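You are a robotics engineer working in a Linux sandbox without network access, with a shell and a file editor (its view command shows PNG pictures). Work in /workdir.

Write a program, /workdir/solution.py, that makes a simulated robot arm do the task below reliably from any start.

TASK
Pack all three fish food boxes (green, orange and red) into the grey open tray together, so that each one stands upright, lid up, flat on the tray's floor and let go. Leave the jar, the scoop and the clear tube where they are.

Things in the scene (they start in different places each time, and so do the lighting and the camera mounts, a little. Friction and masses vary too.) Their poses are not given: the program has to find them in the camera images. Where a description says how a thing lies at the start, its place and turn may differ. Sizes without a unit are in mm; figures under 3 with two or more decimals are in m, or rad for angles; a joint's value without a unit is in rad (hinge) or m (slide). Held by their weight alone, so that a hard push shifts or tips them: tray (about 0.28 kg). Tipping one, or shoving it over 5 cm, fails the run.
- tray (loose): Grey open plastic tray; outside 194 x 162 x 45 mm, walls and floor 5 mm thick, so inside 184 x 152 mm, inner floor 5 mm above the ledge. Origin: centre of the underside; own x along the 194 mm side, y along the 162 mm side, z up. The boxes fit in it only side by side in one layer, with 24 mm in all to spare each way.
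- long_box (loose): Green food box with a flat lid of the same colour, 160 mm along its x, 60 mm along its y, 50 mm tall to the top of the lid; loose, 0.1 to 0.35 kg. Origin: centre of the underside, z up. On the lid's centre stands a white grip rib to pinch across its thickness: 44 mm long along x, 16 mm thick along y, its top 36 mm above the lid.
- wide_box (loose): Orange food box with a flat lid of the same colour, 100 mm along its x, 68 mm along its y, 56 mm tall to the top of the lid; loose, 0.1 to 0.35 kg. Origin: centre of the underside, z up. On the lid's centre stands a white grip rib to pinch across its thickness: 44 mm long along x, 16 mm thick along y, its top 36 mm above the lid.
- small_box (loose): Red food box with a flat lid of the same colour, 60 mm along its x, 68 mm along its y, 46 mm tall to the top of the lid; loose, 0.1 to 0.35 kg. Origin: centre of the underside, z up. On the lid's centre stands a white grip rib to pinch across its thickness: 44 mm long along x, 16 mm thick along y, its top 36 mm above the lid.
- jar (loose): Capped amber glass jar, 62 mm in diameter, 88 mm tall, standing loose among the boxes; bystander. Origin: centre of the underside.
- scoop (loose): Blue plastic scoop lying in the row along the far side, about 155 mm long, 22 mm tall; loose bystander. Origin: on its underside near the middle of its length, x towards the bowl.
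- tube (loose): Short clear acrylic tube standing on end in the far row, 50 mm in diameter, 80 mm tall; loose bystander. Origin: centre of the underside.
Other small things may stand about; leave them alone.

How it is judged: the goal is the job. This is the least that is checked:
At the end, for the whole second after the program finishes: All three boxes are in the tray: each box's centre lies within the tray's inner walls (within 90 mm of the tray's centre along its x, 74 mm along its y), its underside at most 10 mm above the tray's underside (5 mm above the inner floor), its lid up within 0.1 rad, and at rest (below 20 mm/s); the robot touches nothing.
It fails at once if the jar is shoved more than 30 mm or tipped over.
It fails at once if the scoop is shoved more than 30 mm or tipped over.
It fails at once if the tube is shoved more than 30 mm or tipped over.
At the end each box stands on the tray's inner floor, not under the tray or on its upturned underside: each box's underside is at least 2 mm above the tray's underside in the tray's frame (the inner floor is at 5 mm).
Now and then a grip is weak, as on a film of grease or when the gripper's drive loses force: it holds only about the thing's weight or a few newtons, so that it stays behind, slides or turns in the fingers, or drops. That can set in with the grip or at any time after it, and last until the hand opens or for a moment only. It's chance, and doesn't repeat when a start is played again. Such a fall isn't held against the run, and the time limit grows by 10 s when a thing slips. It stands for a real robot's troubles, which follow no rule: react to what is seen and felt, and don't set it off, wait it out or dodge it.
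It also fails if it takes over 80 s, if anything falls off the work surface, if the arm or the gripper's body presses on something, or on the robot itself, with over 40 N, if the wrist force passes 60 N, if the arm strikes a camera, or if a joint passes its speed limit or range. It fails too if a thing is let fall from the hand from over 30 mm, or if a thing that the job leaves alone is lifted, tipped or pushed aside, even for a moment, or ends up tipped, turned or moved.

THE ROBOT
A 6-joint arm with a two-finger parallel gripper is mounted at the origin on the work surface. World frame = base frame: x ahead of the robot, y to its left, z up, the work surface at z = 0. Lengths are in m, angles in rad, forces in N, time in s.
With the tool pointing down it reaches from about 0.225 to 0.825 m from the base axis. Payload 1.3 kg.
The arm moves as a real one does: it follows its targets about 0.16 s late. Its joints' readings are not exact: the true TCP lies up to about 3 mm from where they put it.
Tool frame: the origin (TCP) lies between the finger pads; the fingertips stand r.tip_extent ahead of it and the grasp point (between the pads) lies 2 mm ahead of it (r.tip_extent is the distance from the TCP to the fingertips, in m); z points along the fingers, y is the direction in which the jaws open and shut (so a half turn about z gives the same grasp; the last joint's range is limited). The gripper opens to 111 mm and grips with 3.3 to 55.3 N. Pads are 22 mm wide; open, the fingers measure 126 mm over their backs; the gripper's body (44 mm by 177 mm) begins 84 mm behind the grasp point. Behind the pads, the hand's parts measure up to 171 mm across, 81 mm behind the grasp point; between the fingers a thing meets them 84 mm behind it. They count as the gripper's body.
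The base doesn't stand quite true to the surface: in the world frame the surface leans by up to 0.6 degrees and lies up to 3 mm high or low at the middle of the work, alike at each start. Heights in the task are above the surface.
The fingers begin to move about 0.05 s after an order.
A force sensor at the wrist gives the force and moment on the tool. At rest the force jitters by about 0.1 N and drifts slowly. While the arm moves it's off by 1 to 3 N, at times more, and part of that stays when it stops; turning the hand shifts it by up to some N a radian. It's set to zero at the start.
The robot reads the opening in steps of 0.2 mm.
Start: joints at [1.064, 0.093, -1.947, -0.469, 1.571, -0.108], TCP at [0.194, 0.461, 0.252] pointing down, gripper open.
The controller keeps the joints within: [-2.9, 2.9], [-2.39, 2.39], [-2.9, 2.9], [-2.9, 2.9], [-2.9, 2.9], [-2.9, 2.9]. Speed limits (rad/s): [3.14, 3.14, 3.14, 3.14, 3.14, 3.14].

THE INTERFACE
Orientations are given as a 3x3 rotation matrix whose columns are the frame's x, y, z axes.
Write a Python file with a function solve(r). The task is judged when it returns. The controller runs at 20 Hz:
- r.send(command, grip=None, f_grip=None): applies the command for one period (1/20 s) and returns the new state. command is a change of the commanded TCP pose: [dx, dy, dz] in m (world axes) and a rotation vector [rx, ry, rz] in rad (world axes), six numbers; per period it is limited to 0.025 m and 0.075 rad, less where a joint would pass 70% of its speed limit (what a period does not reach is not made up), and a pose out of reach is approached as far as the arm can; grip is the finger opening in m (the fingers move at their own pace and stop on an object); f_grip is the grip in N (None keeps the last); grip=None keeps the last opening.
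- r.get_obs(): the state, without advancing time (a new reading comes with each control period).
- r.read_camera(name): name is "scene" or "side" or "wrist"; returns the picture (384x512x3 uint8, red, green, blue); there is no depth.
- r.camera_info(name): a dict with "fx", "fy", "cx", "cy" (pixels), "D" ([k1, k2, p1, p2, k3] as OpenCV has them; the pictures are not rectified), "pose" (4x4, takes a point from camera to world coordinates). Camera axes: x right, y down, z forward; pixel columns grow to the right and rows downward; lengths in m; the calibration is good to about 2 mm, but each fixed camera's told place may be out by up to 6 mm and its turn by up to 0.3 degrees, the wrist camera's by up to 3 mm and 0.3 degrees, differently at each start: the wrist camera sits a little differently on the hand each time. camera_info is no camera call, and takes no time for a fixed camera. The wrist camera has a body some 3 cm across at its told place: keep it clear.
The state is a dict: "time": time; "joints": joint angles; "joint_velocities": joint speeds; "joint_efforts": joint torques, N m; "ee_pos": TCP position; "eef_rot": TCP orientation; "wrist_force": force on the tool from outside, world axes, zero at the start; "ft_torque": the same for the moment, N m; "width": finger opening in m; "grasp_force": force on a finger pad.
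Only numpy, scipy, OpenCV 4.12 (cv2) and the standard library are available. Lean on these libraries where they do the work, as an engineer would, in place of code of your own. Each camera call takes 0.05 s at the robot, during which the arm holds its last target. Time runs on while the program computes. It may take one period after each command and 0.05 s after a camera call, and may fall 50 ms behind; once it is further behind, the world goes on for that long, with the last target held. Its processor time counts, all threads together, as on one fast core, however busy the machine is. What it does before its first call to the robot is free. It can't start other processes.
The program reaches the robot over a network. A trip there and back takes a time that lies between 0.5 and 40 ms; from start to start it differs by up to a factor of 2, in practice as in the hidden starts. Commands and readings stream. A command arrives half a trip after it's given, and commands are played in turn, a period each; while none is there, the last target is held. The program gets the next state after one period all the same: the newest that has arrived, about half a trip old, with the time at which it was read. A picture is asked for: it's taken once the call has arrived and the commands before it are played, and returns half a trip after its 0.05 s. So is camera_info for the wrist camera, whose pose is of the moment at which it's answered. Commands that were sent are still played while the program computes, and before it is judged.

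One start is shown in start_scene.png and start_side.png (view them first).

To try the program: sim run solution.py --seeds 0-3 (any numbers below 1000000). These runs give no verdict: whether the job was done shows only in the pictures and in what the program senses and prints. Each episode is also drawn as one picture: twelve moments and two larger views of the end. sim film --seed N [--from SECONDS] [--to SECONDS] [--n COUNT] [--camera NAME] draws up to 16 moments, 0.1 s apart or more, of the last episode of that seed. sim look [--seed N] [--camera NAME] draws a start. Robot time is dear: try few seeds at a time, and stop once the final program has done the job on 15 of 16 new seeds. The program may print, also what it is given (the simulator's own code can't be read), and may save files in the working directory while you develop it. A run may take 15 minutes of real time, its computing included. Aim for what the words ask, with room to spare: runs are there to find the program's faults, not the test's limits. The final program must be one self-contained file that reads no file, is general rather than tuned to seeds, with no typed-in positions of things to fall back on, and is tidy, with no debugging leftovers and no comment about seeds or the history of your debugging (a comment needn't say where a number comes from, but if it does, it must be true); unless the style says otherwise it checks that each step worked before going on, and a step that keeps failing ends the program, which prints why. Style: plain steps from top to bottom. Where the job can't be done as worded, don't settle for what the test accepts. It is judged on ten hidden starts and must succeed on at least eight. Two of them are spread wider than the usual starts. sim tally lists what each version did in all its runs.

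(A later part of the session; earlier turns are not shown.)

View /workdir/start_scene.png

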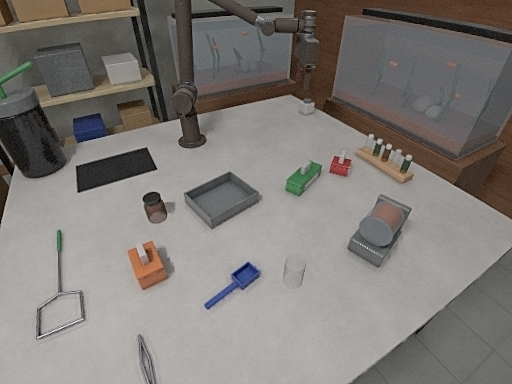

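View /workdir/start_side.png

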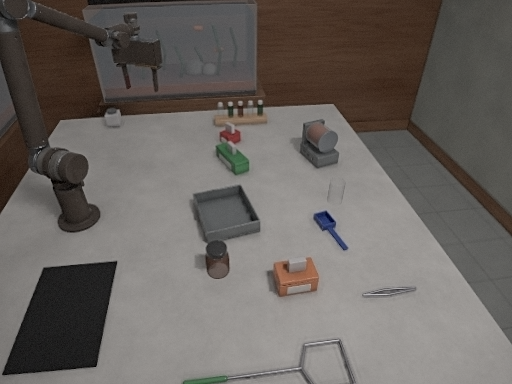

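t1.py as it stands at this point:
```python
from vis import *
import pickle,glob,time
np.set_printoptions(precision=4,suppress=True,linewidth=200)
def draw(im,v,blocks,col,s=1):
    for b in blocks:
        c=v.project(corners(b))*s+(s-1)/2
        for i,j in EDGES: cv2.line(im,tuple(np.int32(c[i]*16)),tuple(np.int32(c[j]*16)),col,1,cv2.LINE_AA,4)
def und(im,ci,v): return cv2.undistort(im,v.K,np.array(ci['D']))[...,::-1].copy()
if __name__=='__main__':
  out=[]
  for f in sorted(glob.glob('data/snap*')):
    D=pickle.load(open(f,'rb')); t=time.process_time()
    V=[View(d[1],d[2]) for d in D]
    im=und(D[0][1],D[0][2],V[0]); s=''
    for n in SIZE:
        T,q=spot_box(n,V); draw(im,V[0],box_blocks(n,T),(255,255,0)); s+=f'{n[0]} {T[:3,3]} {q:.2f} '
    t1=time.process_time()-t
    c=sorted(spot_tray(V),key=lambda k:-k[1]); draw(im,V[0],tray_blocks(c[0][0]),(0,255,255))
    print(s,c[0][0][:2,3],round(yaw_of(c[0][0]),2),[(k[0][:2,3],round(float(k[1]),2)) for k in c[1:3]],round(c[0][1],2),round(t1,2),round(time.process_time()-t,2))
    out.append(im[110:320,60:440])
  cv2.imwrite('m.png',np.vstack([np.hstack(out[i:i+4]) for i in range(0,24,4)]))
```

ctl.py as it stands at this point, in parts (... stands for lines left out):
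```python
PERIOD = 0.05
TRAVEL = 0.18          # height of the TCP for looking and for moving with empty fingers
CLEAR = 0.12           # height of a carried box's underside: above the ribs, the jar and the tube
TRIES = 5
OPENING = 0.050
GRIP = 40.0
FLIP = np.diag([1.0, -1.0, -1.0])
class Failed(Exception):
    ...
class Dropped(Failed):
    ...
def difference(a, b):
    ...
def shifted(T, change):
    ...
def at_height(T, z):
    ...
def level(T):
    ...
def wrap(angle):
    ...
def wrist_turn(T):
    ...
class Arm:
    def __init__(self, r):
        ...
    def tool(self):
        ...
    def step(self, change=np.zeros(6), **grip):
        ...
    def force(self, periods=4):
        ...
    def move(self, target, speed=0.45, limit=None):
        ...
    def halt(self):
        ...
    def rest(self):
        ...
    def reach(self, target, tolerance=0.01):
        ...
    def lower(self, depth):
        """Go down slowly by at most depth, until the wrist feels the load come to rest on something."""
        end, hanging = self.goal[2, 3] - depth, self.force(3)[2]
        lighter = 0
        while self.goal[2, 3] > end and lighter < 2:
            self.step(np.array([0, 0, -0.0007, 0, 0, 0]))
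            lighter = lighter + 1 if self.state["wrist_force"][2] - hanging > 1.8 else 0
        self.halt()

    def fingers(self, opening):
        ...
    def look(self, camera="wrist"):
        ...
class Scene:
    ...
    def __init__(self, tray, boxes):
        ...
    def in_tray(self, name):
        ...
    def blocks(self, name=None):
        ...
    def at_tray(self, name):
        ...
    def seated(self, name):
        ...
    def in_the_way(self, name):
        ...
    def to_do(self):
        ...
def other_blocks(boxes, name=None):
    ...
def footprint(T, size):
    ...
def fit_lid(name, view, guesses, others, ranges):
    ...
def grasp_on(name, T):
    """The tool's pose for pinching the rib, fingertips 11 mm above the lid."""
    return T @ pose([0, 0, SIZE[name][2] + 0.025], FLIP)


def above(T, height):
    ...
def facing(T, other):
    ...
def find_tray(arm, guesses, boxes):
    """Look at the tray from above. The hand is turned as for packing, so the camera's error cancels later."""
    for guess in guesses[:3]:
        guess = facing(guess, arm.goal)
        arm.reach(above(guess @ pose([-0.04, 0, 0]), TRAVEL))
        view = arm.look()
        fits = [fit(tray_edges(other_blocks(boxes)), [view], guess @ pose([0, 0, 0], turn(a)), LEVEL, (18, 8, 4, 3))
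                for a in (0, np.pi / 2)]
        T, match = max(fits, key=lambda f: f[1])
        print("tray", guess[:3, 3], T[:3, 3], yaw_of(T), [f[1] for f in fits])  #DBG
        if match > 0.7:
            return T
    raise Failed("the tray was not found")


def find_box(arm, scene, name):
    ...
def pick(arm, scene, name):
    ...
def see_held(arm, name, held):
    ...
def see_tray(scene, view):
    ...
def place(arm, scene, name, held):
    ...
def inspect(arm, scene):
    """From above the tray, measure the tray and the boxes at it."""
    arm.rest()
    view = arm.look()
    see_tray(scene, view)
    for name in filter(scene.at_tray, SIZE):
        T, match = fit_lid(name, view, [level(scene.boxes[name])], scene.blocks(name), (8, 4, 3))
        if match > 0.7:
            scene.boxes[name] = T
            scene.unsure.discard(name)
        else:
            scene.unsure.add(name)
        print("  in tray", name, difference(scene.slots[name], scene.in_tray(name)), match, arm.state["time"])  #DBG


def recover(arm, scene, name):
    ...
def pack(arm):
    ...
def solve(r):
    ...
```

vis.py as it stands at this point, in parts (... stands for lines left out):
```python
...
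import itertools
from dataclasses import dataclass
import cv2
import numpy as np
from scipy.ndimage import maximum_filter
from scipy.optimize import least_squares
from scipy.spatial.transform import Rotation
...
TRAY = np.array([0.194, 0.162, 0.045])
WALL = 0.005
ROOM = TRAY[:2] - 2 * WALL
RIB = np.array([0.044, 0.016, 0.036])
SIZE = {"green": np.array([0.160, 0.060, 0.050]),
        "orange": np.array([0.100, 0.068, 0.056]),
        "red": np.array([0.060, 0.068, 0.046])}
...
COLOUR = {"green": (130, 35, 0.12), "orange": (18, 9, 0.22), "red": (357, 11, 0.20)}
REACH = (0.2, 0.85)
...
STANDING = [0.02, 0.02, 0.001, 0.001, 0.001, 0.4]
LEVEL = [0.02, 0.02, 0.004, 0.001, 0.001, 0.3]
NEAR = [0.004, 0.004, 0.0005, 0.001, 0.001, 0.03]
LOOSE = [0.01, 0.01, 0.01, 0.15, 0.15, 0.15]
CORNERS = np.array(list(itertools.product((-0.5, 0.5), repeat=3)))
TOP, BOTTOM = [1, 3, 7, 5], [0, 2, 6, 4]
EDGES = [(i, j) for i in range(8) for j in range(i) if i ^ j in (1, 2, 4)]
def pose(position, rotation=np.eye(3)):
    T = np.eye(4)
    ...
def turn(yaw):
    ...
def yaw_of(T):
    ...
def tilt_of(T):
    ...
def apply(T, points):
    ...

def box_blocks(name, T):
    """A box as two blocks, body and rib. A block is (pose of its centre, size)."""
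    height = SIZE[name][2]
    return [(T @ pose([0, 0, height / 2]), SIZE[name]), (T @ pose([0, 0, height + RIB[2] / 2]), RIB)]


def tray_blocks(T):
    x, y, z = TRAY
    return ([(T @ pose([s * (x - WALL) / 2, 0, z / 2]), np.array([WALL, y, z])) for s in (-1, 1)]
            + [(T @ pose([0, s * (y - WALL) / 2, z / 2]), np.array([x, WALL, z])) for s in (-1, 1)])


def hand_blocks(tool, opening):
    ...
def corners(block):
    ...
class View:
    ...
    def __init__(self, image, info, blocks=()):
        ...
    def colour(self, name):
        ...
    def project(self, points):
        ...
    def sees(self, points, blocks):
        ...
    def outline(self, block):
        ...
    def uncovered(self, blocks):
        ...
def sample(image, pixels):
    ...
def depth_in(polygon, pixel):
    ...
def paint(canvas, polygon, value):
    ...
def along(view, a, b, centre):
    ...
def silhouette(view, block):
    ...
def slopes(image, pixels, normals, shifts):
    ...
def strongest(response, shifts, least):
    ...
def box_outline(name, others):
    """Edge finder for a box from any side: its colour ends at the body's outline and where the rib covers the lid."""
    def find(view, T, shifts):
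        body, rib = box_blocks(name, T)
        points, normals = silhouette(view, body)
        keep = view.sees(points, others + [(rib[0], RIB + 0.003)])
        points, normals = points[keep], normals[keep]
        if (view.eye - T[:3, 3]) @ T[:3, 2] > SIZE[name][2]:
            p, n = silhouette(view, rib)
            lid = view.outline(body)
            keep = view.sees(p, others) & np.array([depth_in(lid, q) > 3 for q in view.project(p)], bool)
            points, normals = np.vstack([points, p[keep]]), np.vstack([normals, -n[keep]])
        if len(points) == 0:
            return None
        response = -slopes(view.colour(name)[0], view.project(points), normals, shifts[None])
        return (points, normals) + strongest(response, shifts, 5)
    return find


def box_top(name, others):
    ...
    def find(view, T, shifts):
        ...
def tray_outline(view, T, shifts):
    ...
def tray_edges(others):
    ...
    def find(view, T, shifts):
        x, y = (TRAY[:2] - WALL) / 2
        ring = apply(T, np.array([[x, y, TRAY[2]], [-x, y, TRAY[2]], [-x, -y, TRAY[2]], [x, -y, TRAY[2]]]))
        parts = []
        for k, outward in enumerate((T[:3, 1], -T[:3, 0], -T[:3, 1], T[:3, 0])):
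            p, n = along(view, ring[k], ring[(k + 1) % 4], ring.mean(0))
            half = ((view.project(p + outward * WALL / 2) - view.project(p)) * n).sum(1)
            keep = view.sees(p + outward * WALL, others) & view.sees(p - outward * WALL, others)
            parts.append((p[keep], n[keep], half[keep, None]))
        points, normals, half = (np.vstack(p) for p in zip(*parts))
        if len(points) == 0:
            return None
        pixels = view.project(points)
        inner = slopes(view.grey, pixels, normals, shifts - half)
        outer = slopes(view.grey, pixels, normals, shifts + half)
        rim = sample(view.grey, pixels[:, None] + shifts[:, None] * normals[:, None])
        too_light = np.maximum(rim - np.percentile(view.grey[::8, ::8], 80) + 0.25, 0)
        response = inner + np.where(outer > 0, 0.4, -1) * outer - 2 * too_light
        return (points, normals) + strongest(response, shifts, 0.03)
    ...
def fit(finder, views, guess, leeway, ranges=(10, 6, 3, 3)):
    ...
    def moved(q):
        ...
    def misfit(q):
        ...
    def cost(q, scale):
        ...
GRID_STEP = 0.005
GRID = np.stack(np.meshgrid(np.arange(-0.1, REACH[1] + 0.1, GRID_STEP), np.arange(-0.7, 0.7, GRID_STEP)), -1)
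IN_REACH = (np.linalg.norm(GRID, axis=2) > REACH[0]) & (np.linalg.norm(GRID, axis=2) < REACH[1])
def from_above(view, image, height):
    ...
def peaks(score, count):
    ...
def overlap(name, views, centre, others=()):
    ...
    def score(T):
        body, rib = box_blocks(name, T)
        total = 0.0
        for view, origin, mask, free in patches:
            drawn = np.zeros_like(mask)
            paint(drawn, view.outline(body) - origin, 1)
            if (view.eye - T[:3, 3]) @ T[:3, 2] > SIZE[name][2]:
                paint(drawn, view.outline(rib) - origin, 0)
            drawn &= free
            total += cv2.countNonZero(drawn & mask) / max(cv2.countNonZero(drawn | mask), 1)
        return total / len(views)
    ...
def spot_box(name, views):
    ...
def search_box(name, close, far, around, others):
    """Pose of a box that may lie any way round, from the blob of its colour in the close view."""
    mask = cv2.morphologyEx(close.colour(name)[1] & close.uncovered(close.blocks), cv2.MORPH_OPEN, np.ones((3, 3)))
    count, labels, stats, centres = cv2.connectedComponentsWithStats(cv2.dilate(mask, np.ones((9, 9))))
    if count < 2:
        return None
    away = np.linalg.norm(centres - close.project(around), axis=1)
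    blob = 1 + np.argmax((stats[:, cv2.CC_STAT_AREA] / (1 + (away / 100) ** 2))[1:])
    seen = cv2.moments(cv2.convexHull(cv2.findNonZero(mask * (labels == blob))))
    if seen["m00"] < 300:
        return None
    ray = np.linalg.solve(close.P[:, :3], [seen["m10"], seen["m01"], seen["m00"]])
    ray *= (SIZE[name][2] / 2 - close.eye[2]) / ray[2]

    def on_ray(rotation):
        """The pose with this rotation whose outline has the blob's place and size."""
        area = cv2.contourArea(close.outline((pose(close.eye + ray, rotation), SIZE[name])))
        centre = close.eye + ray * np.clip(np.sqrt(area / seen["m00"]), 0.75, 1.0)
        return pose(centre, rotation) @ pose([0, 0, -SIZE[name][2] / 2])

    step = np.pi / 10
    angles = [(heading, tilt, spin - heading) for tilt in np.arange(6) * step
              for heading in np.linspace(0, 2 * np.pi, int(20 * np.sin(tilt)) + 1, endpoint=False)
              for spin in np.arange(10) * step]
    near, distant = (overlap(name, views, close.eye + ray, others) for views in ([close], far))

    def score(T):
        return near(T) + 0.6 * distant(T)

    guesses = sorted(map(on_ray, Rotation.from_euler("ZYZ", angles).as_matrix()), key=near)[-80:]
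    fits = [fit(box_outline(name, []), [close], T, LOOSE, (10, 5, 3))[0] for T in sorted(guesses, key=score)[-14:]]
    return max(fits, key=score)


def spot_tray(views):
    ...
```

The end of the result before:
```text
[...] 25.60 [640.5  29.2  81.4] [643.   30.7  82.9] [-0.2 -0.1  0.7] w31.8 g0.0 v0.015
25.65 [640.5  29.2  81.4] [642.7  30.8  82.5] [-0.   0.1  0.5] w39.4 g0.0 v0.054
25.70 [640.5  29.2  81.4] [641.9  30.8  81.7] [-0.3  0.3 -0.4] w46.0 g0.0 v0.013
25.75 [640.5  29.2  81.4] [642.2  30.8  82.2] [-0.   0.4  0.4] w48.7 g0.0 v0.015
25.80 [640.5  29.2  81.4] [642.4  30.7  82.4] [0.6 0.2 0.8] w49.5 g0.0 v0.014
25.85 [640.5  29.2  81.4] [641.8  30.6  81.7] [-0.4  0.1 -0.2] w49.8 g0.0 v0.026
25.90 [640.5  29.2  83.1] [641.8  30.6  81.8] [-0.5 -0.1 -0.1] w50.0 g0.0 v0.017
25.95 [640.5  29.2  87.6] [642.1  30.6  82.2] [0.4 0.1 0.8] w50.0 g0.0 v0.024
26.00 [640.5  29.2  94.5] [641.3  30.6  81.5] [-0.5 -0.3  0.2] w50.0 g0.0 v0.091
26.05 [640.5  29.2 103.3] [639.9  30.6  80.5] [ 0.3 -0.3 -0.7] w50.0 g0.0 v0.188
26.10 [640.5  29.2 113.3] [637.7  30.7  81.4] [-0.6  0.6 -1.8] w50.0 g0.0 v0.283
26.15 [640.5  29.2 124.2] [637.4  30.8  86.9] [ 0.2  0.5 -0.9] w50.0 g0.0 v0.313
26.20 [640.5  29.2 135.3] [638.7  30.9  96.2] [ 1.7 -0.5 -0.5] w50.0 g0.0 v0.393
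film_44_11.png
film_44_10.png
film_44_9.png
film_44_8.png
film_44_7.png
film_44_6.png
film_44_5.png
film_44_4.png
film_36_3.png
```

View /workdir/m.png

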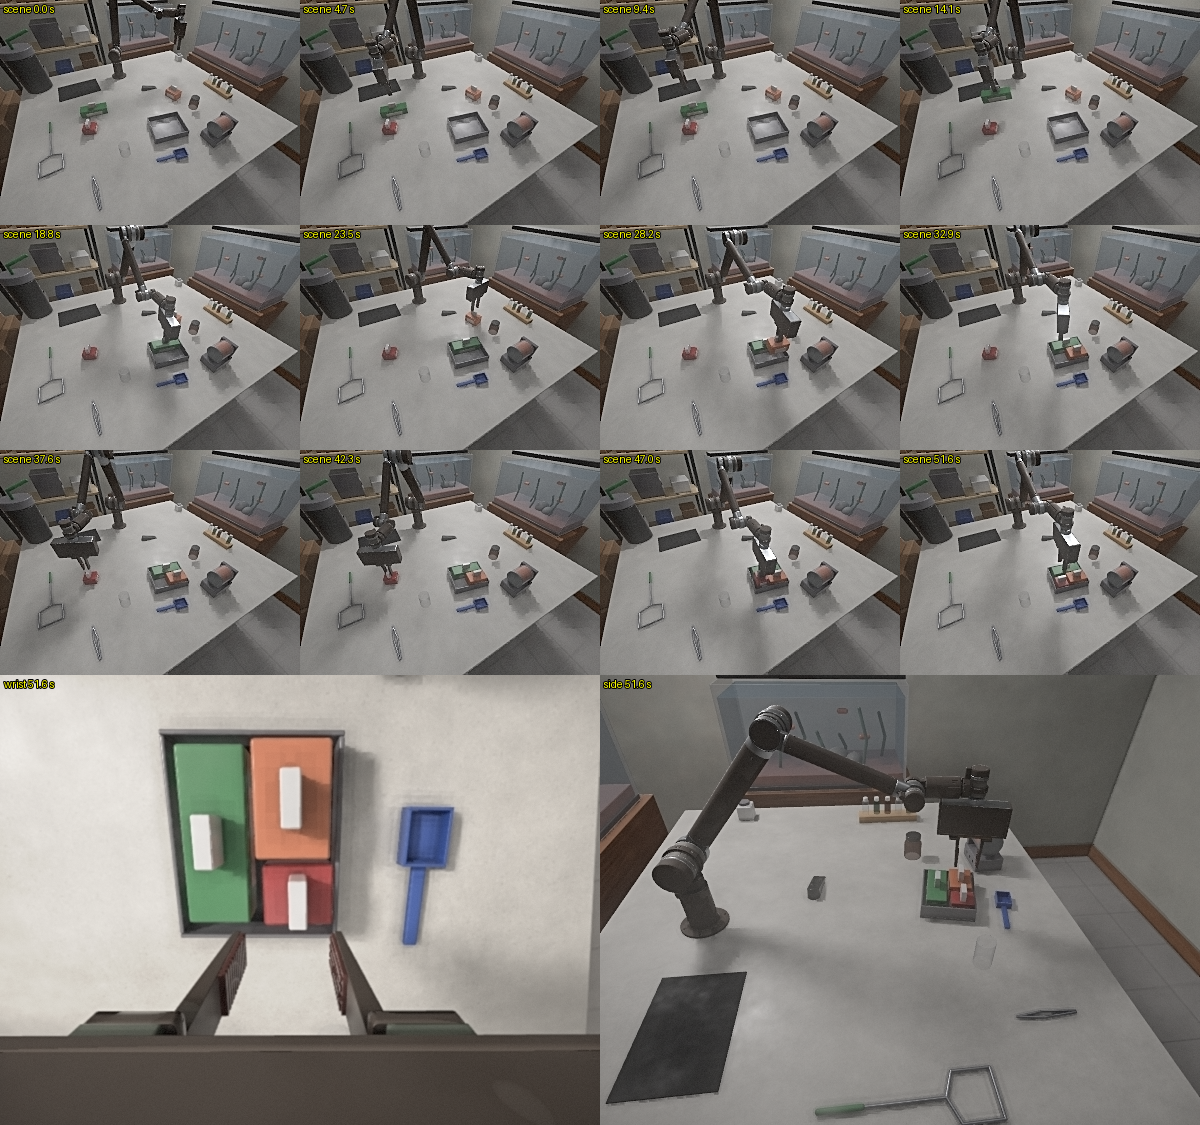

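```bash
cd /workdir; python3 - <<'E'
s=open('ctl.py').read()
s=s.replace('''- hanging > 1.8 else 0
        self.halt()
''','''- hanging > 1.8 else 0
        self.step(np.array([0, 0, self.tool()[2, 3] - self.goal[2, 3] + 0.001, 0, 0, 0]))
        self.force(3)
''')
s=s.replace("fingertips 11 mm above the lid","fingertips 14 mm above the lid").replace("SIZE[name][2] + 0.025]","SIZE[name][2] + 0.028]")
s=s.replace('''        view = arm.look()
        fits = [fit(tray_edges''','''        view = arm.look()
        arm.goal = arm.tool()
        fits = [fit(tray_edges''')
open('ctl.py','w').write(s)
E
cat > inject.py <<'E'


_place = place
_done = []
def place(arm, scene, name, held):
    """Development only: leave one box lying across the rim or a neighbour, let go from a few mm."""
    rng = np.random.default_rng(int(abs(scene.tray[0, 3]) * 100))
    victim = list(SIZE)[rng.integers(3)]
    if name != victim or _done:
        return _place(arm, scene, name, held)
    _done.append(1)
    s = scene.slots[name][:3, 3]
    k = rng.integers(3)
    off = [[np.sign(s[0] + 1e-9) * rng.uniform(.02, .05), 0], [0, np.sign(s[1]) * rng.uniform(.02, .05)], rng.uniform(-.04, .04, 2)][k]
    T = scene.tray @ pose(s + [*off, 0], turn(rng.uniform(-.5, .5)))
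    print("INJECT", name, off)
    arm.reach(at_height(T, CLEAR) @ np.linalg.inv(held))
    arm.move(at_height(T, 0.10) @ np.linalg.inv(held))
    arm.lower(0.09)
    arm.holding = False
    arm.fingers(0.08)
    arm.force(6)
    raise Dropped("staged")
E
cat vis.py ctl.py inject.py wrap.py > dev.py; sim run dev.py --seeds 12-15 > o.txt; grep -v "tray again\|drawn" o.txt | sed 's/np.float64//g' | cut -c1-170
```

```text
seed 12: ran (54.32 s, 1.45 s of it while the program computed)
  peaks (forces smoothed over 0.04 s; joint_speed as a share of its limit): {'wrist_N': 6.06, 'joint_speed': 0.45}
  printed:
    tray [ 0.543   0.1349 -0.0034] [0.5474 0.1205 0.004 ] 1.3770184811004178 [(0.9743589743589743), (0.5647058823529412)]
    box green [ 0.6807 -0.1763  0.0002] [ 0.6887 -0.179  -0.0012] 0.0017495690421354126 0.0002128637520093907 1.0 0.9591187270501836
    grip 0.01584 39.96169030666351 [-0.0006 -0.0007  0.0004 -0.0025  0.0035  0.0012] 6.8833
    INJECT green [(0.035557399126488615), 0]
    15.4 s, green box: staged
    recover [0.5747 0.1453 0.0003] 0.545614485575804
    box green [0.5747 0.1453 0.0003] [0.5913 0.1498 0.0348] -0.03263128413566907 0.1828128314383408 0.6990291262135923 0.7857142857142857
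    searched [0.5886 0.1447 0.0298] [-0.0639 -0.2766  0.9588] 1.2874407882067753 1.0 0.8827779072477278
    grip 0.01584 39.97050225734711 [-0.0007 -0.0009  0.0004 -0.0017  0.0004  0.0004] 20.6833
    held [ 0.0003 -0.0007  0.0004 -0.      0.      0.0012] 0.8870967741935484
    down False [ 0.0012 -0.0008 -0.0022  0.0017 -0.0035 -0.001 ] [-1.1139 -0.6295  2.2317] 39.979315996170044
      in tray green [-0.0008 -0.0019 -0.0008  0.0001  0.0002 -0.0062] 0.9655172413793104 27.8333
    box orange [ 0.4235  0.3593 -0.0002] [0.4352 0.3497 0.0013] 0.025796571528656553 0.00022168503628140144 0.9629629629629629 0.9202366015414949
    grip 0.01584 39.91500914096832 [-0.0001  0.0008  0.     -0.0005  0.0008  0.002 ] 31.625
    held [ 0.0001 -0.0004 -0.0019 -0.0002 -0.      0.0051] 0.9333333333333333
    down False [ 0.0015 -0.0008 -0.0024  0.0008 -0.005   0.0018] [-2.1306 -0.4608  5.9252] 39.96262013912201
      in tray green [-0.001  -0.0019 -0.0021  0.0002  0.0003 -0.0008] 0.898989898989899 38.9333
      in tray orange [ 0.0015 -0.002   0.0001  0.0001  0.0005  0.0029] 0.963855421686747 38.9333
    box red [ 0.5614  0.4356 -0.0001] [0.5664 0.4262 0.0023] 1.696686341159511 0.0002378726480274627 0.88 0.8153409090909091
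    box red [0.5664 0.4262 0.0023] [0.5674 0.4247 0.0015] 0.007169334663203575 0.00038190332075147107 0.9354838709677419 0.8777947932618683
    grip 0.01584 39.95143532752991 [-0.0004  0.0008 -0.0002 -0.001   0.001   0.0015] 45.1583
    held [-0.0006 -0.0003 -0.001  -0.0002  0.0002  0.002 ] 0.9382716049382716
    down False [ 0.0013 -0.0006 -0.0034  0.0012 -0.004   0.0049] [-1.0759 -0.6536  5.1932] 39.96720850467682
      in tray green [-0.0015 -0.0015 -0.0019  0.0001  0.0004 -0.002 ] 0.9615384615384616 52.8583
      in tray orange [ 0.0013 -0.0022  0.0009  0.0001  0.0004  0.0012] 0.8275862068965517 52.8583
      in tray red [ 0.0008 -0.0012 -0.004   0.0002  0.0004  0.001 ] 0.9180327868852459 52.8583
    All three boxes stand in the tray.
    data/run_62738.pkl weak: []
seed 13: ran (53.54 s, 1.23 s of it while the program computed)
  peaks (forces smoothed over 0.04 s; joint_speed as a share of its limit): {'wrist_N': 6.19, 'joint_speed': 0.37}
  printed:
    tray [ 0.6475  0.0507 -0.0004] [0.6544 0.0516 0.0037] 1.425563121379559 [(1.0), (0.4823529411764706)]
    box green [0.5353 0.3566 0.0001] [0.5465 0.3513 0.001 ] 0.06791799421940903 9.276332980822655e-05 1.0 0.9574523284472695
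    grip 0.01584 39.811697602272034 [-0.001  -0.0006  0.0005  0.0033  0.0004  0.003 ] 7.0083
    INJECT green [(0.0355466653261876), 0]
    15.8 s, green box: staged
    recover [0.6243 0.0832 0.0006] 0.5252078532538821
    box green [0.6243 0.0832 0.0006] [0.6283 0.0896 0.0267] -0.024647155661082998 0.13001189341730876 0.7628865979381443 0.8454777721001533
    grip 0.01584 39.672916531562805 [-0.0003 -0.0024  0.0007 -0.001  -0.0012  0.0005] 20.65
    held [-0.0039  0.0005 -0.0062 -0.0002  0.0001  0.022 ] 0.6949152542372882
    down False [ 0.0018 -0.0005  0.0068 -0.0035 -0.006   0.0008] [1.0375 0.7911 5.4027] 39.99013066291809
      in tray green [-0.0031 -0.0017 -0.0012  0.0001 -0.      0.0325] 0.9886363636363636 27.0917
    box orange [ 0.4986 -0.3373  0.0004] [ 0.5029 -0.3419 -0.0013] 0.005845498047263309 0.00013559512384108373 1.0 0.9213462922966162
    grip 0.01584 40.00032126903534 [-0.0005 -0.0005  0.     -0.0025  0.002   0.0001] 31.1667
    held [ 0.004   0.0011 -0.0004 -0.      0.0001  0.0015] 0.8461538461538461
    down False [ 0.0014 -0.0003 -0.0037  0.0008 -0.0053  0.0041] [-0.7956 -0.1422  4.2623] 40.012890100479126
      in tray green [-0.0035 -0.0013 -0.0021 -0.0001  0.0002  0.0324] 0.8775510204081632 38.4583
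      in tray orange [-0.0028 -0.0024 -0.0008  0.0001  0.0002  0.0033] 0.963855421686747 38.4583
    box red [ 0.5496 -0.2103  0.0003] [ 0.5556 -0.2145 -0.0015] -0.02024231065719473 2.2838079866973502e-05 0.9354838709677419 0.8895274584929758
    grip 0.01584 39.98781859874725 [-0.0002  0.     -0.0001 -0.0005  0.0011 -0.0001] 43.7917
    held [-0.0009  0.001  -0.001   0.     -0.0002  0.0041] 0.9367088607594937
    down False [ 0.001  -0.0001 -0.0034  0.0004 -0.0037  0.    ] [-0.3179 -0.2222  0.938 ] 39.98686194419861
      in tray green [ 0.0015 -0.0021 -0.001   0.0001  0.0002  0.0475] 0.8780487804878049 52.0917
      in tray orange [ 0.0003 -0.0027  0.0038  0.0001  0.0002 -0.0049] 0.8846153846153846 52.0917
      in tray red [ 0.003  -0.0022 -0.0021  0.0001  0.0002  0.0025] 0.9508196721311475 52.0917
    All three boxes stand in the tray.
    data/run_19951.pkl weak: []
seed 14: ran (58.3 s, 6.15 s of it while the program computed)
  peaks (forces smoothed over 0.04 s; joint_speed as a share of its limit): {'wrist_N': 4.21, 'joint_speed': 0.65}
  printed:
    tray [ 0.629   0.108  -0.0021] [0.6374 0.1062 0.0022] -1.3559463793585018 [(1.0), (0.6875)]
    box green [ 0.3828 -0.2102 -0.0005] [ 0.385  -0.2123 -0.0014] -0.03667354602111628 9.49467170166156e-05 1.0 0.9675995965708523
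    grip 0.01584 39.985122084617615 [-0.0002 -0.0001  0.0005  0.003   0.0017 -0.0021] 7.8417
    held [ 0.0002 -0.     -0.001   0.0001  0.0001  0.0007] 0.859375
    down False [ 0.0016  0.0003 -0.0023  0.0005 -0.0039  0.009 ] [-1.7557 -0.4104  3.7742] 39.99891221523285
      in tray green [ 0.0001  0.0028 -0.0015  0.0001 -0.0001  0.0084] 1.0 15.2417
    box orange [ 0.5933 -0.3999 -0.001 ] [ 0.5957 -0.4034 -0.0021] -0.025540814638927323 4.554335337575375e-05 1.0 0.9180801154817755
    grip 0.01584 39.96125042438507 [-0.0004 -0.0005  0.0005  0.0005  0.0031 -0.0017] 19.7
    INJECT orange [0, (0.025900621290297098)]
    28.6 s, orange box: staged
    recover [0.6765 0.0888 0.0012] 0.44424944987937115
    box orange [0.6765 0.0888 0.0012] [0.6958 0.0907 0.0141] 0.0032573688278541013 0.1439959140544326 0.5714285714285714 0.716225626740947
    searched [0.6867 0.1012 0.0168] [ 0.0545 -0.2848  0.957 ] 1.713152230303554 0.5465116279069767 0.7308757355486327
    box orange [0.6867 0.1012 0.0168] [0.6876 0.1029 0.0168] -0.05176809727091447 0.29426193952636176 0.38461538461538464 0.7257617728531855
    searched [0.6633 0.1024 0.0165] [ 0.3294 -0.2881  0.8992] 1.6020621555340389 0.4666666666666667 0.7582853740821591
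    box orange [0.6633 0.1024 0.0165] [0.659  0.0961 0.0131] 0.18273004099715218 0.4531175938157507 0.5294117647058824 0.74079874706343
    searched [0.6477 0.08   0.0544] [ 0.9718  0.1827 -0.1488] 1.7428313053706175 0.45652173913043476 0.6408041463797707
    box orange [0.6477 0.08   0.0544] [0.6506 0.0805 0.0424] -0.017884500847939577 1.644767656450769 0.726027397260274 0.6669548677157184
    searched [0.698  0.0887 0.0322] [-0.9455 -0.1583  0.2845] 1.7257881897236633 0.640625 0.6577623590633132
    35.9 s, orange box: the orange box was not found
    recover [0.6707 0.0864 0.0001] 0.3959608844996724
    box orange [0.6707 0.0864 0.0001] [0.6766 0.0847 0.001 ] -0.003999520571396076 0.0002034352792403526 0.47619047619047616 0.6107775442809967
    searched [0.6908 0.0922 0.0164] [-0.0143 -0.1109  0.9937] 1.7246985813901385 0.5647058823529412 0.6844399731723675
    box orange [0.6908 0.0922 0.0164] [0.6925 0.0939 0.0169] -0.011359663406960596 0.1515408579948453 0.5 0.7509771077610273
    searched [0.6818 0.1023 0.015 ] [ 0.13   -0.3008  0.9448] 1.6923600737668671 0.5061728395061729 0.762478809568657
    box orange [0.6818 0.1023 0.015 ] [0.677  0.1024 0.0137] -0.08699039025633493 0.33391434671039055 0.3902439024390244 0.7207610520425294
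    searched [0.6471 0.0803 0.0529] [ 0.9667  0.1729 -0.1884] 1.7319488609379035 0.4444444444444444 0.6443841735800894
    box orange [0.6471 0.0803 0.0529] [0.647  0.081  0.0443] -0.01298715832572217 1.7606197695201786 0.6875 0.6731898238747553
    searched [0.6981 0.0896 0.0314] [-0.9475 -0.1572  0.2786] 1.7257860105004919 0.6507936507936508 0.6670820722805768
    42.2 s, orange box: the orange box was not found
    recover [0.6712 0.0873 0.0002] 0.4076447807333157
    box orange [0.6712 0.0873 0.0002] [0.6897 0.0863 0.0067] -0.002168806670092671 0.0001666631578633731 0.525 0.703990156442257
    searched [0.6884 0.1007 0.0167] [ 0.0317 -0.2877  0.9572] 1.7187625919371363 0.5595238095238095 0.7153499653499653
    box orange [0.6884 0.1007 0.0167] [0.6894 0.1071 0.0137] -0.03298251378458872 0.3549830608670555 0.46987951807228917 0.7292890995260664
    searched [0.6636 0.104  0.0154] [ 0.3328 -0.3018  0.8934] 1.5967763787077633 0.422680412371134 0.7646940822467402
    box orange [0.6636 0.104  0.0154] [0.6585 0.0981 0.0114] 0.17881936193587755 0.46615581082502205 0.5529411764705883 0.7234207968901847
    searched [0.6478 0.08   0.0526] [ 0.9714  0.1787 -0.1562] 1.7395681736647621 0.44680851063829785 0.6456828885400314
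    box orange [0.6478 0.08   0.0526] [0.6503 0.0819 0.0419] -0.012842394723075579 1.6450768389791717 0.726027397260274 0.6654488517745303
    searched [0.698  0.0893 0.0323] [-0.9459 -0.158   0.2833] 1.7264026452380734 0.6507936507936508 0.6622990915443746
    49.0 s, orange box: the orange box was not found
    recover [0.6707 0.0869 0.0001] 0.3958855543080381
    box orange [0.6707 0.0869 0.0001] [ 0.6774  0.0847 -0.0054] -0.0029340438350060616 9.110066291697293e-05 0.4634146341463415 0.6016806722689075
    searched [0.6915 0.0924 0.0189] [-0.0238 -0.1255  0.9918] 1.7220139375094137 0.5647058823529412 0.6917911700520396
    box orange [0.6915 0.0924 0.0189] [0.6925 0.095  0.0164] -0.013518710744181206 0.16377790974904202 0.5061728395061729 0.7457185405807892
    searched [0.6636 0.1007 0.0172] [ 0.3351 -0.2792  0.8999] 1.6089420720097092 0.46 0.7736140621981843
    box orange [0.6636 0.1007 0.0172] [0.6584 0.0992 0.0116] 0.16566900925813144 0.4515277765058518 0.4880952380952381 0.7168650793650794
    searched [0.6477 0.0773 0.0576] [ 0.9797  0.13   -0.1523] 1.7155537414063426 0.4148936170212766 0.6448170731707317
    box orange [0.6477 0.0773 0.0576] [0.6485 0.0826 0.0456] 0.03602326027583924 1.7237542602502482 0.5774647887323944 0.7154395191585274
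    searched [0.6985 0.0919 0.0332] [-0.9511 -0.158   0.2655] 1.7262484214447693 0.6944444444444444 0.6986066043138004
    55.4 s, orange box: the orange box was not found
    recover [0.6711 0.0877 0.0002] 0.40741260467097856
    Gave up: the orange box is still not packed after 5 tries
    data/run_46908.pkl weak: []
seed 15: ran (57.02 s, 5.45 s of it while the program computed)
  peaks (forces smoothed over 0.04 s; joint_speed as a share of its limit): {'wrist_N': 5.29, 'joint_speed': 0.59}
  printed:
    tray [ 0.4645  0.1028 -0.001 ] [0.466  0.1006 0.0055] 1.2998658614670773 [(1.0), (0.6979166666666666)]
    box green [0.363  0.3155 0.0002] [0.3623 0.3144 0.0019] -0.03922697219603766 0.00013961721219015306 1.0 0.9520799089644708
    grip 0.01584 39.810980558395386 [-0.0013 -0.0002  0.0003 -0.0003  0.0025  0.0007] 6.325
    held [ 0.0005 -0.0031 -0.0012  0.      0.0001  0.0017] 0.9516129032258065
    down False [ 0.0024  0.0014 -0.0034  0.0015 -0.0064  0.0003] [ 0.6216 -0.0102  4.6399] 39.79604780673981
      in tray green [ 0.002  -0.0009 -0.0022  0.0001  0.0001  0.0008] 1.0 13.625
    box orange [ 0.5574 -0.3406 -0.0006] [ 0.5578 -0.3441 -0.0009] 0.0005389087950571358 5.818943132434078e-05 1.0 0.9140110379205982
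    grip 0.01584 40.00083088874817 [-0.0008 -0.001   0.0001 -0.0025  0.0015  0.0003] 17.875
    INJECT orange [0.0097 0.0347]
    22.7 s, orange box: staged
    recover [0.4817 0.0651 0.0001] 0.40611843050060764
    box orange [0.4817 0.0651 0.0001] [ 0.4997  0.0494 -0.0164] -0.05215546650305658 0.14899363675369037 0.65625 0.6093352706138758
    searched [0.4671 0.0637 0.0585] [ 0.9074 -0.4203 -0.0024] 1.1379589749896055 0.7457627118644068 0.6370474847202633
    box orange [0.4671 0.0637 0.0585] [0.4693 0.0633 0.0603] 0.024527921207484482 1.5301264541065347 0.6666666666666666 0.7202299894083825
    searched [0.4868 0.0486 0.0375] [0.1788 0.3096 0.9339] 1.1517759131478573 0.5247524752475248 0.877271875585535
    box orange [0.4868 0.0486 0.0375] [0.4795 0.0494 0.0418] -0.00867131762294715 0.44835392887874836 0.625 0.7929033327806334
    searched [0.4903 0.0527 0.0371] [0.0384 0.2509 0.9673] 1.1459232225025409 0.65 0.7992361341746927
    box orange [0.4903 0.0527 0.0371] [0.4899 0.0527 0.0373] 0.0032648485808315364 0.256570226687713 0.6172839506172839 0.7633269664872374
    searched [0.4657 0.0634 0.0619] [ 0.8996 -0.4345 -0.0442] 1.1412898690619606 0.6949152542372882 0.6286448103943194
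    29.6 s, orange box: the orange box was not found
    recover [ 0.4815  0.0606 -0.0002] 0.423794817894337
    box orange [ 0.4815  0.0606 -0.0002] [ 0.5001  0.0493 -0.0169] -0.10519313766402227 0.15735554653269376 0.6376811594202898 0.6118881118881119
    searched [0.4696 0.0675 0.0558] [ 0.9103 -0.4137  0.0117] 1.1395053303545901 0.7272727272727273 0.6306306306306306
    box orange [0.4696 0.0675 0.0558] [0.4701 0.0671 0.0612] -0.007089761935785255 1.5590780791099546 0.5483870967741935 0.7018603911591668
    searched [0.4942 0.045  0.0179] [0.0201 0.3636 0.9313] 1.1134059850347773 0.5181818181818182 0.7688980819857089
    box orange [0.4942 0.045  0.0179] [0.5038 0.039  0.0428] 0.024923214429018792 0.4735613014562499 0.6666666666666666 0.686159169550173
    searched [0.4706 0.0631 0.0576] [ 0.9213 -0.3759  0.0992] 1.1392483198086494 0.7959183673469388 0.6709796672828097
    box orange [0.4706 0.0631 0.0576] [0.4691 0.0633 0.0547] -0.0010618335752248242 1.4715235995866214 0.7090909090909091 0.7103755569700827
    searched [0.492  0.0587 0.0224] [0.033  0.0956 0.9949] 1.1577942173011389 0.42857142857142855 0.8106497858871718
    36.9 s, orange box: the orange box was not found
    recover [0.4858 0.0626 0.0002] 0.5293254264566699
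    box orange [0.4858 0.0626 0.0002] [ 0.4939  0.0445 -0.0178] -0.009872944447773424 0.2932852999447021 0.6901408450704225 0.6096183467396885
    searched [0.4716 0.0626 0.0568] [ 0.9238 -0.3624  0.1238] 1.1411414169257754 0.7758620689655172 0.6728562801932367
    box orange [0.4716 0.0626 0.0568] [0.4695 0.0616 0.054 ] -0.004982978161657492 1.4467119304602918 0.6666666666666666 0.7033563672260612
    searched [0.4861 0.0466 0.0389] [0.1975 0.3322 0.9223] 1.1403009084183782 0.48484848484848486 0.8708358880032699
    box orange [0.4861 0.0466 0.0389] [0.4784 0.0499 0.0419] 0.0015156544770613678 0.45150927489222975 0.625 0.7935590421139554
    searched [0.4897 0.053  0.0374] [0.0494 0.2455 0.9681] 1.1482080185504726 0.6666666666666666 0.7957594831870134
    grip 0.000495 0.0 [-0.0005 -0.001   0.0004 -0.0018  0.0002  0.0002] 45.3417
    45.3 s, orange box: the fingers missed the rib of the orange box
    recover [0.4871 0.0588 0.0003] 0.47422983987240724
    box orange [0.4871 0.0588 0.0003] [ 0.4876  0.0805 -0.0004] 1.3793038793432864 3.474603803679402e-05 0.4084507042253521 0.41077335013387933
    searched [0.4676 0.0618 0.0577] [ 0.9125 -0.4083  0.0259] 1.139262190551477 0.7142857142857143 0.6566005176876618
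    box orange [0.4676 0.0618 0.0577] [0.4693 0.0637 0.0597] 0.01825795325083135 1.5242349964686288 0.6515151515151515 0.7213603818615751
    searched [0.4866 0.0497 0.0376] [0.1832 0.2986 0.9366] 1.142688884718403 0.49514563106796117 0.874633431085044
    box orange [0.4866 0.0497 0.0376] [0.4794 0.0495 0.0417] 0.0018067181499548113 0.4490001995275401 0.625 0.7903574397339983
    searched [0.4902 0.0527 0.0373] [0.0425 0.2533 0.9665] 1.1491730677939826 0.6625 0.8067438349270256
    grip 0.000495 0.0 [-0.0005 -0.001   0.0004 -0.0018  0.0002  0.0002] 53.8083
    53.8 s, orange box: the fingers missed the rib of the orange box
    recover [0.4882 0.0583 0.0003] 0.47068761530372955
    Gave up: the orange box is still not packed after 5 tries
    data/run_59480.pkl weak: []
4 run
```

```bash
cd /workdir; python3 - <<'E'
import pickle,cv2,numpy as np
rows=[]
for f,t in (('46908',28.6),('59480',22.7),('19951',15.8)):
    log,pics=pickle.load(open(f'data/run_{f}.pkl','rb'))
    k=[i for i,p in enumerate(pics) if p[3]['time']>t][0]; print(f,k,[(p[0]) for p in pics[k:k+7]])
    P=pics[k:k+4]
    z=lambda p:cv2.resize(p[1][90:282,130:386,::-1],None,fx=2,fy=2,interpolation=cv2.INTER_CUBIC)
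    rows.append(np.hstack([z(p) for p in P]))
cv2.imwrite('m.png',np.vstack(rows))
E
```

View /workdir/m.png

```text
46908 7 ['scene', 'side', 'wrist', 'wrist', 'scene', 'side', 'wrist']
59480 7 ['scene', 'side', 'wrist', 'wrist', 'scene', 'side', 'wrist']
19951 4 ['scene', 'side', 'wrist', 'wrist', 'wrist', 'wrist', 'wrist']
```

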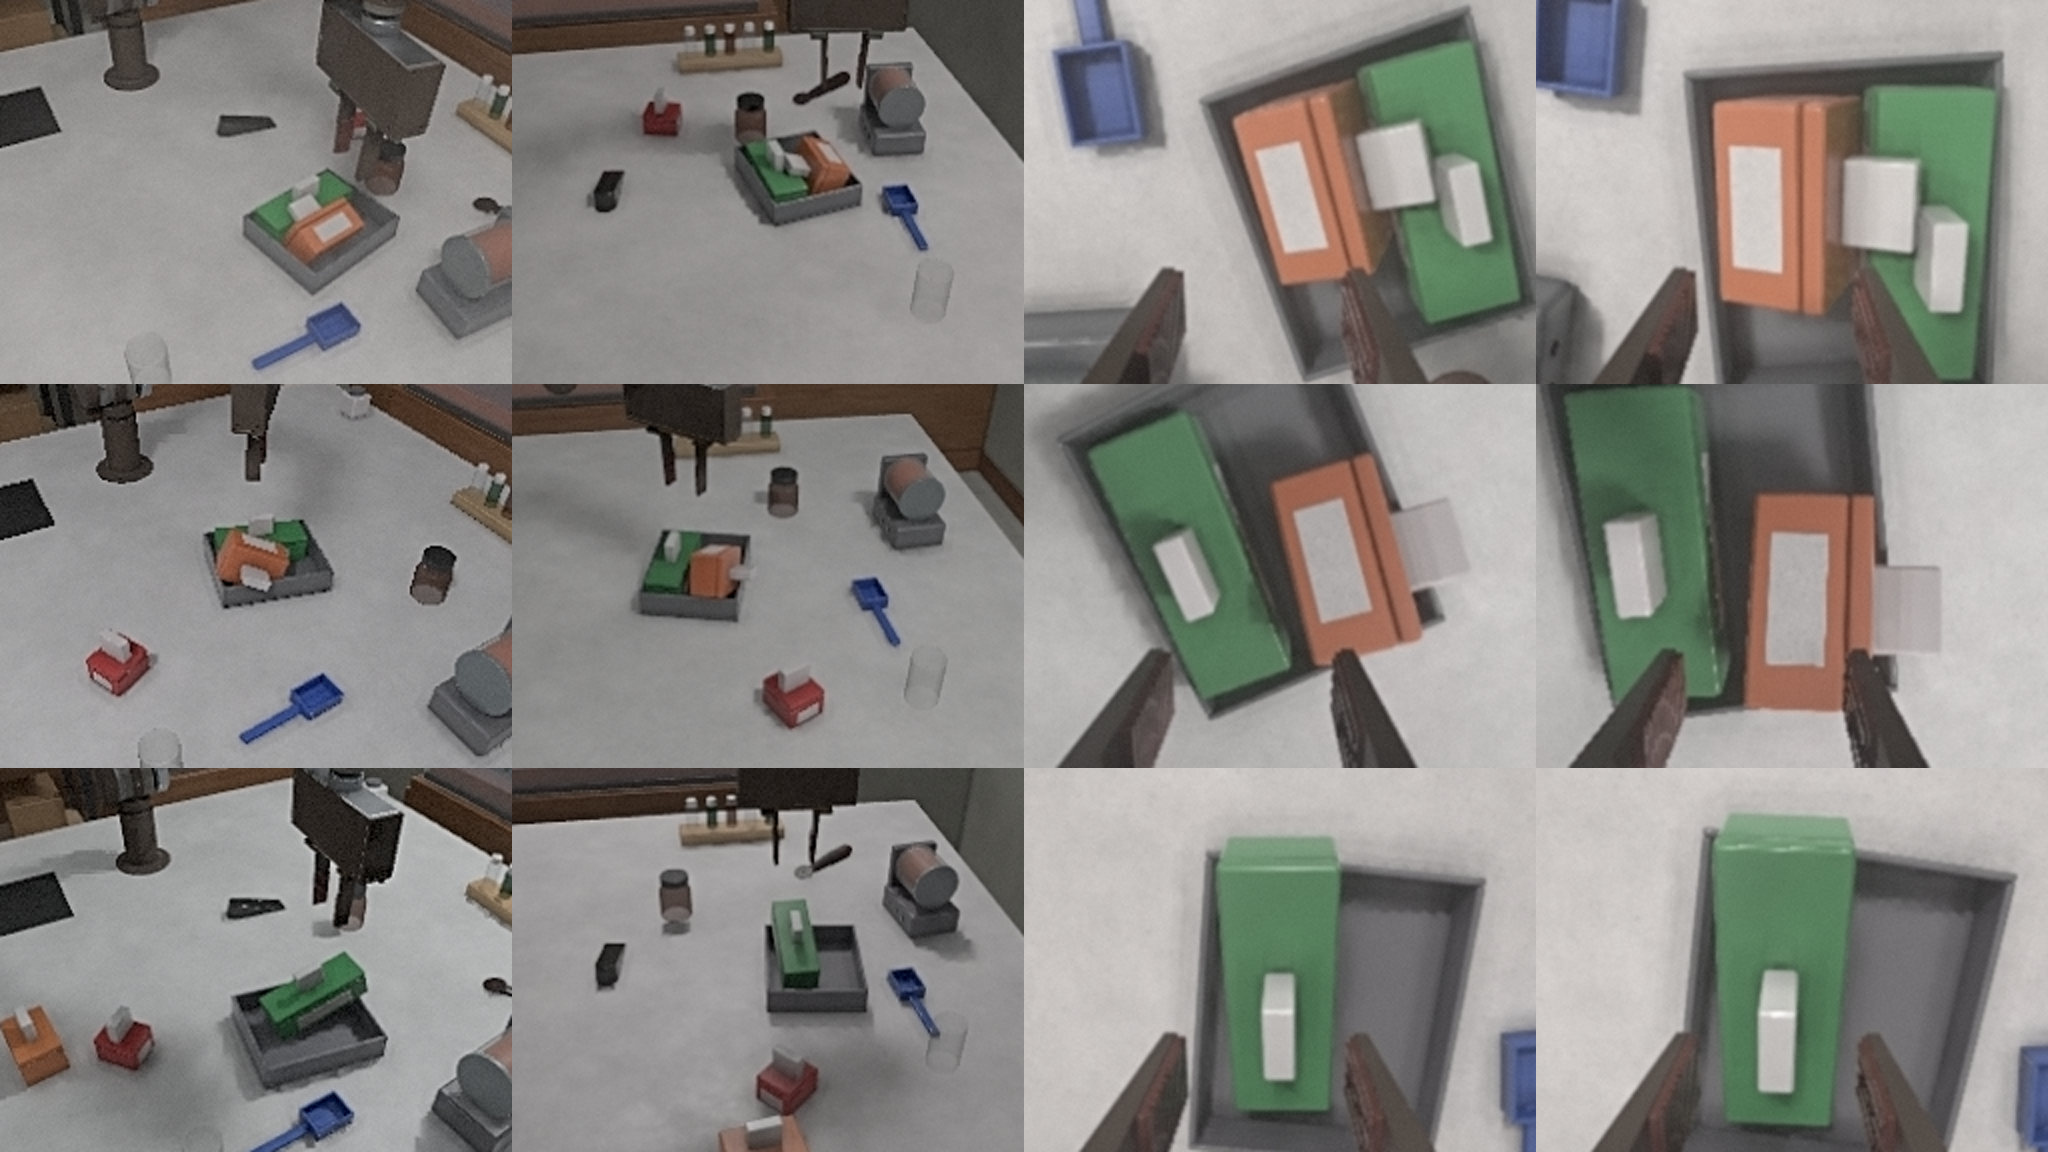

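```bash
cd /workdir; python3 - <<'E'
s=open('vis.py').read()
s=s.replace('''def tray_blocks(T):''','''def label(name, T, eye):
    """Corners of the white label on the side of the box that faces the eye, or None."""
    length, width, height = SIZE[name]
    side = (eye - T[:3, 3]) @ T[:3, 1]
    if abs(side) < width / 2:
        return None
    x, y, low, high = 0.3 * length, np.sign(side) * width / 2, 0.16 * height, 0.62 * height
    return apply(T, np.array([[-x, y, low], [x, y, low], [x, y, high], [-x, y, high]]))


def tray_blocks(T):''')
s=s.replace('''        if len(points) == 0:
            return None
        response = -slopes(view.colour(name)[0]''','''        ring = label(name, T, view.eye)
        if ring is not None and cv2.minAreaRect(np.float32(view.project(ring)))[1] > (0, 0) and min(cv2.minAreaRect(np.float32(view.project(ring)))[1]) > 8:
            for k in range(4):
                p, n = along(view, ring[k], ring[(k + 1) % 4], ring.mean(0))
                keep = view.sees(p, others)
                points, normals = np.vstack([points, p[keep]]), np.vstack([normals, -n[keep]])
        if len(points) == 0:
            return None
        response = -slopes(view.colour(name)[0]''').replace("cv2.minAreaRect(np.float32(view.project(ring)))[1] > (0, 0) and ","")
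s=s.replace("its colour ends at the body's outline and where the rib covers the lid.","its colour ends at the body's outline, the rib and the label.")
s=s.replace('''            drawn &= free
''','''            ring = label(name, T, view.eye)
            if ring is not None:
                paint(drawn, view.project(ring) - origin, 0)
            drawn &= free
''')
s=s.replace('''    near, distant = (overlap(name, views, close.eye + ray, others) for views in ([close], far))
''','''    near, distant = overlap(name, [close], close.eye + ray), overlap(name, far, close.eye + ray, others)
''').replace("for tilt in np.arange(6) * step","for tilt in np.arange(7) * step")
open('vis.py','w').write(s)
E
cat > t6.py <<'E'
from t1 import *
out=[]
for f,k,n in (('46908',7,'orange'),('59480',7,'orange'),('19951',4,'green'),('62738',4,'green')):
    log,pics=pickle.load(open(f'data/run_{f}.pkl','rb'))
    V=[View(p[1],p[2],hand_blocks(pose(p[3]['ee_pos'],p[3]['eef_rot']),p[3]['width'])) for p in pics[k:k+4]]
    o=pics[2][3];tool=pose(o['ee_pos'],o['eef_rot']);v=View(*pics[2][1:3],hand_blocks(tool,o['width']))
    tray,m=fit(tray_edges([]),[v],pose([*tool[:2,3],0],turn(yaw_of(tool)))@pose([.04,0,0]),LEVEL,(18,8,4,3))
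    G,q=spot_box(n,V[:3])
    for j in (2,3):
        t=time.process_time(); v=V[j]
        T=search_box(n,v,V[:2],G[:3,3]+[0,0,.03],tray_blocks(tray))
        T,m=fit(box_outline(n,[]),[v],T,LOOSE,(4,3))
        print(f,T[:3,3],T[:3,2],m,overlap(n,[v],T[:3,3])(T),fit(box_top(n,[]),[v],T,LOOSE,(6,4,3))[1],time.process_time()-t)
        s=3;I=cv2.resize(und(*pics[k+j][1:3],v),None,fx=s,fy=s,interpolation=cv2.INTER_CUBIC); draw(I,v,box_blocks(n,T),(255,255,0),s)
        r=label(n,T,v.eye)
        if r is not None: cv2.polylines(I,[np.int32(v.project(r)*s+1)],True,(255,0,0))
        out.append(I[300:900,500:1000])
cv2.imwrite('m.png',np.vstack([np.hstack(out[:4]),np.hstack(out[4:])]))
E
python3 t6.py
```

View /workdir/m.png

```text
46908 [0.6979 0.0897 0.0358] [-0.9221 -0.1586  0.3529] 0.9506172839506173 0.8074891982717235 0.6206896551724138 0.592023052
46908 [0.6965 0.0899 0.0349] [-0.9211 -0.1629  0.3537] 0.8924731182795699 0.849305308158176 0.6 0.625142511
59480 [0.4702 0.0648 0.0583] [ 0.9173 -0.3938  0.0589] 1.0 0.9238194625619619 0.7236842105263158 0.5716954100000002
59480 [0.4693 0.0625 0.0582] [ 0.9184 -0.3897  0.0682] 0.9888888888888889 0.9314516129032258 0.7894736842105263 0.5024529920000003
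19951 [0.6285 0.087  0.0286] [-0.033  -0.2929  0.9556] 1.0 0.9426287997716569 0.8666666666666667 0.5687862729999997
19951 [0.6277 0.087  0.0276] [-0.0323 -0.294   0.9553] 1.0 0.94694902303242 0.8666666666666667 0.5338173490000004
62738 [0.5894 0.1452 0.0307] [-0.0714 -0.2792  0.9576] 0.98989898989899 0.9099866844207724 1.0 0.6042249109999993
62738 [0.5883 0.1446 0.0292] [-0.0647 -0.2881  0.9554] 0.967741935483871 0.878323464530361 1.0 0.6295913089999994
```

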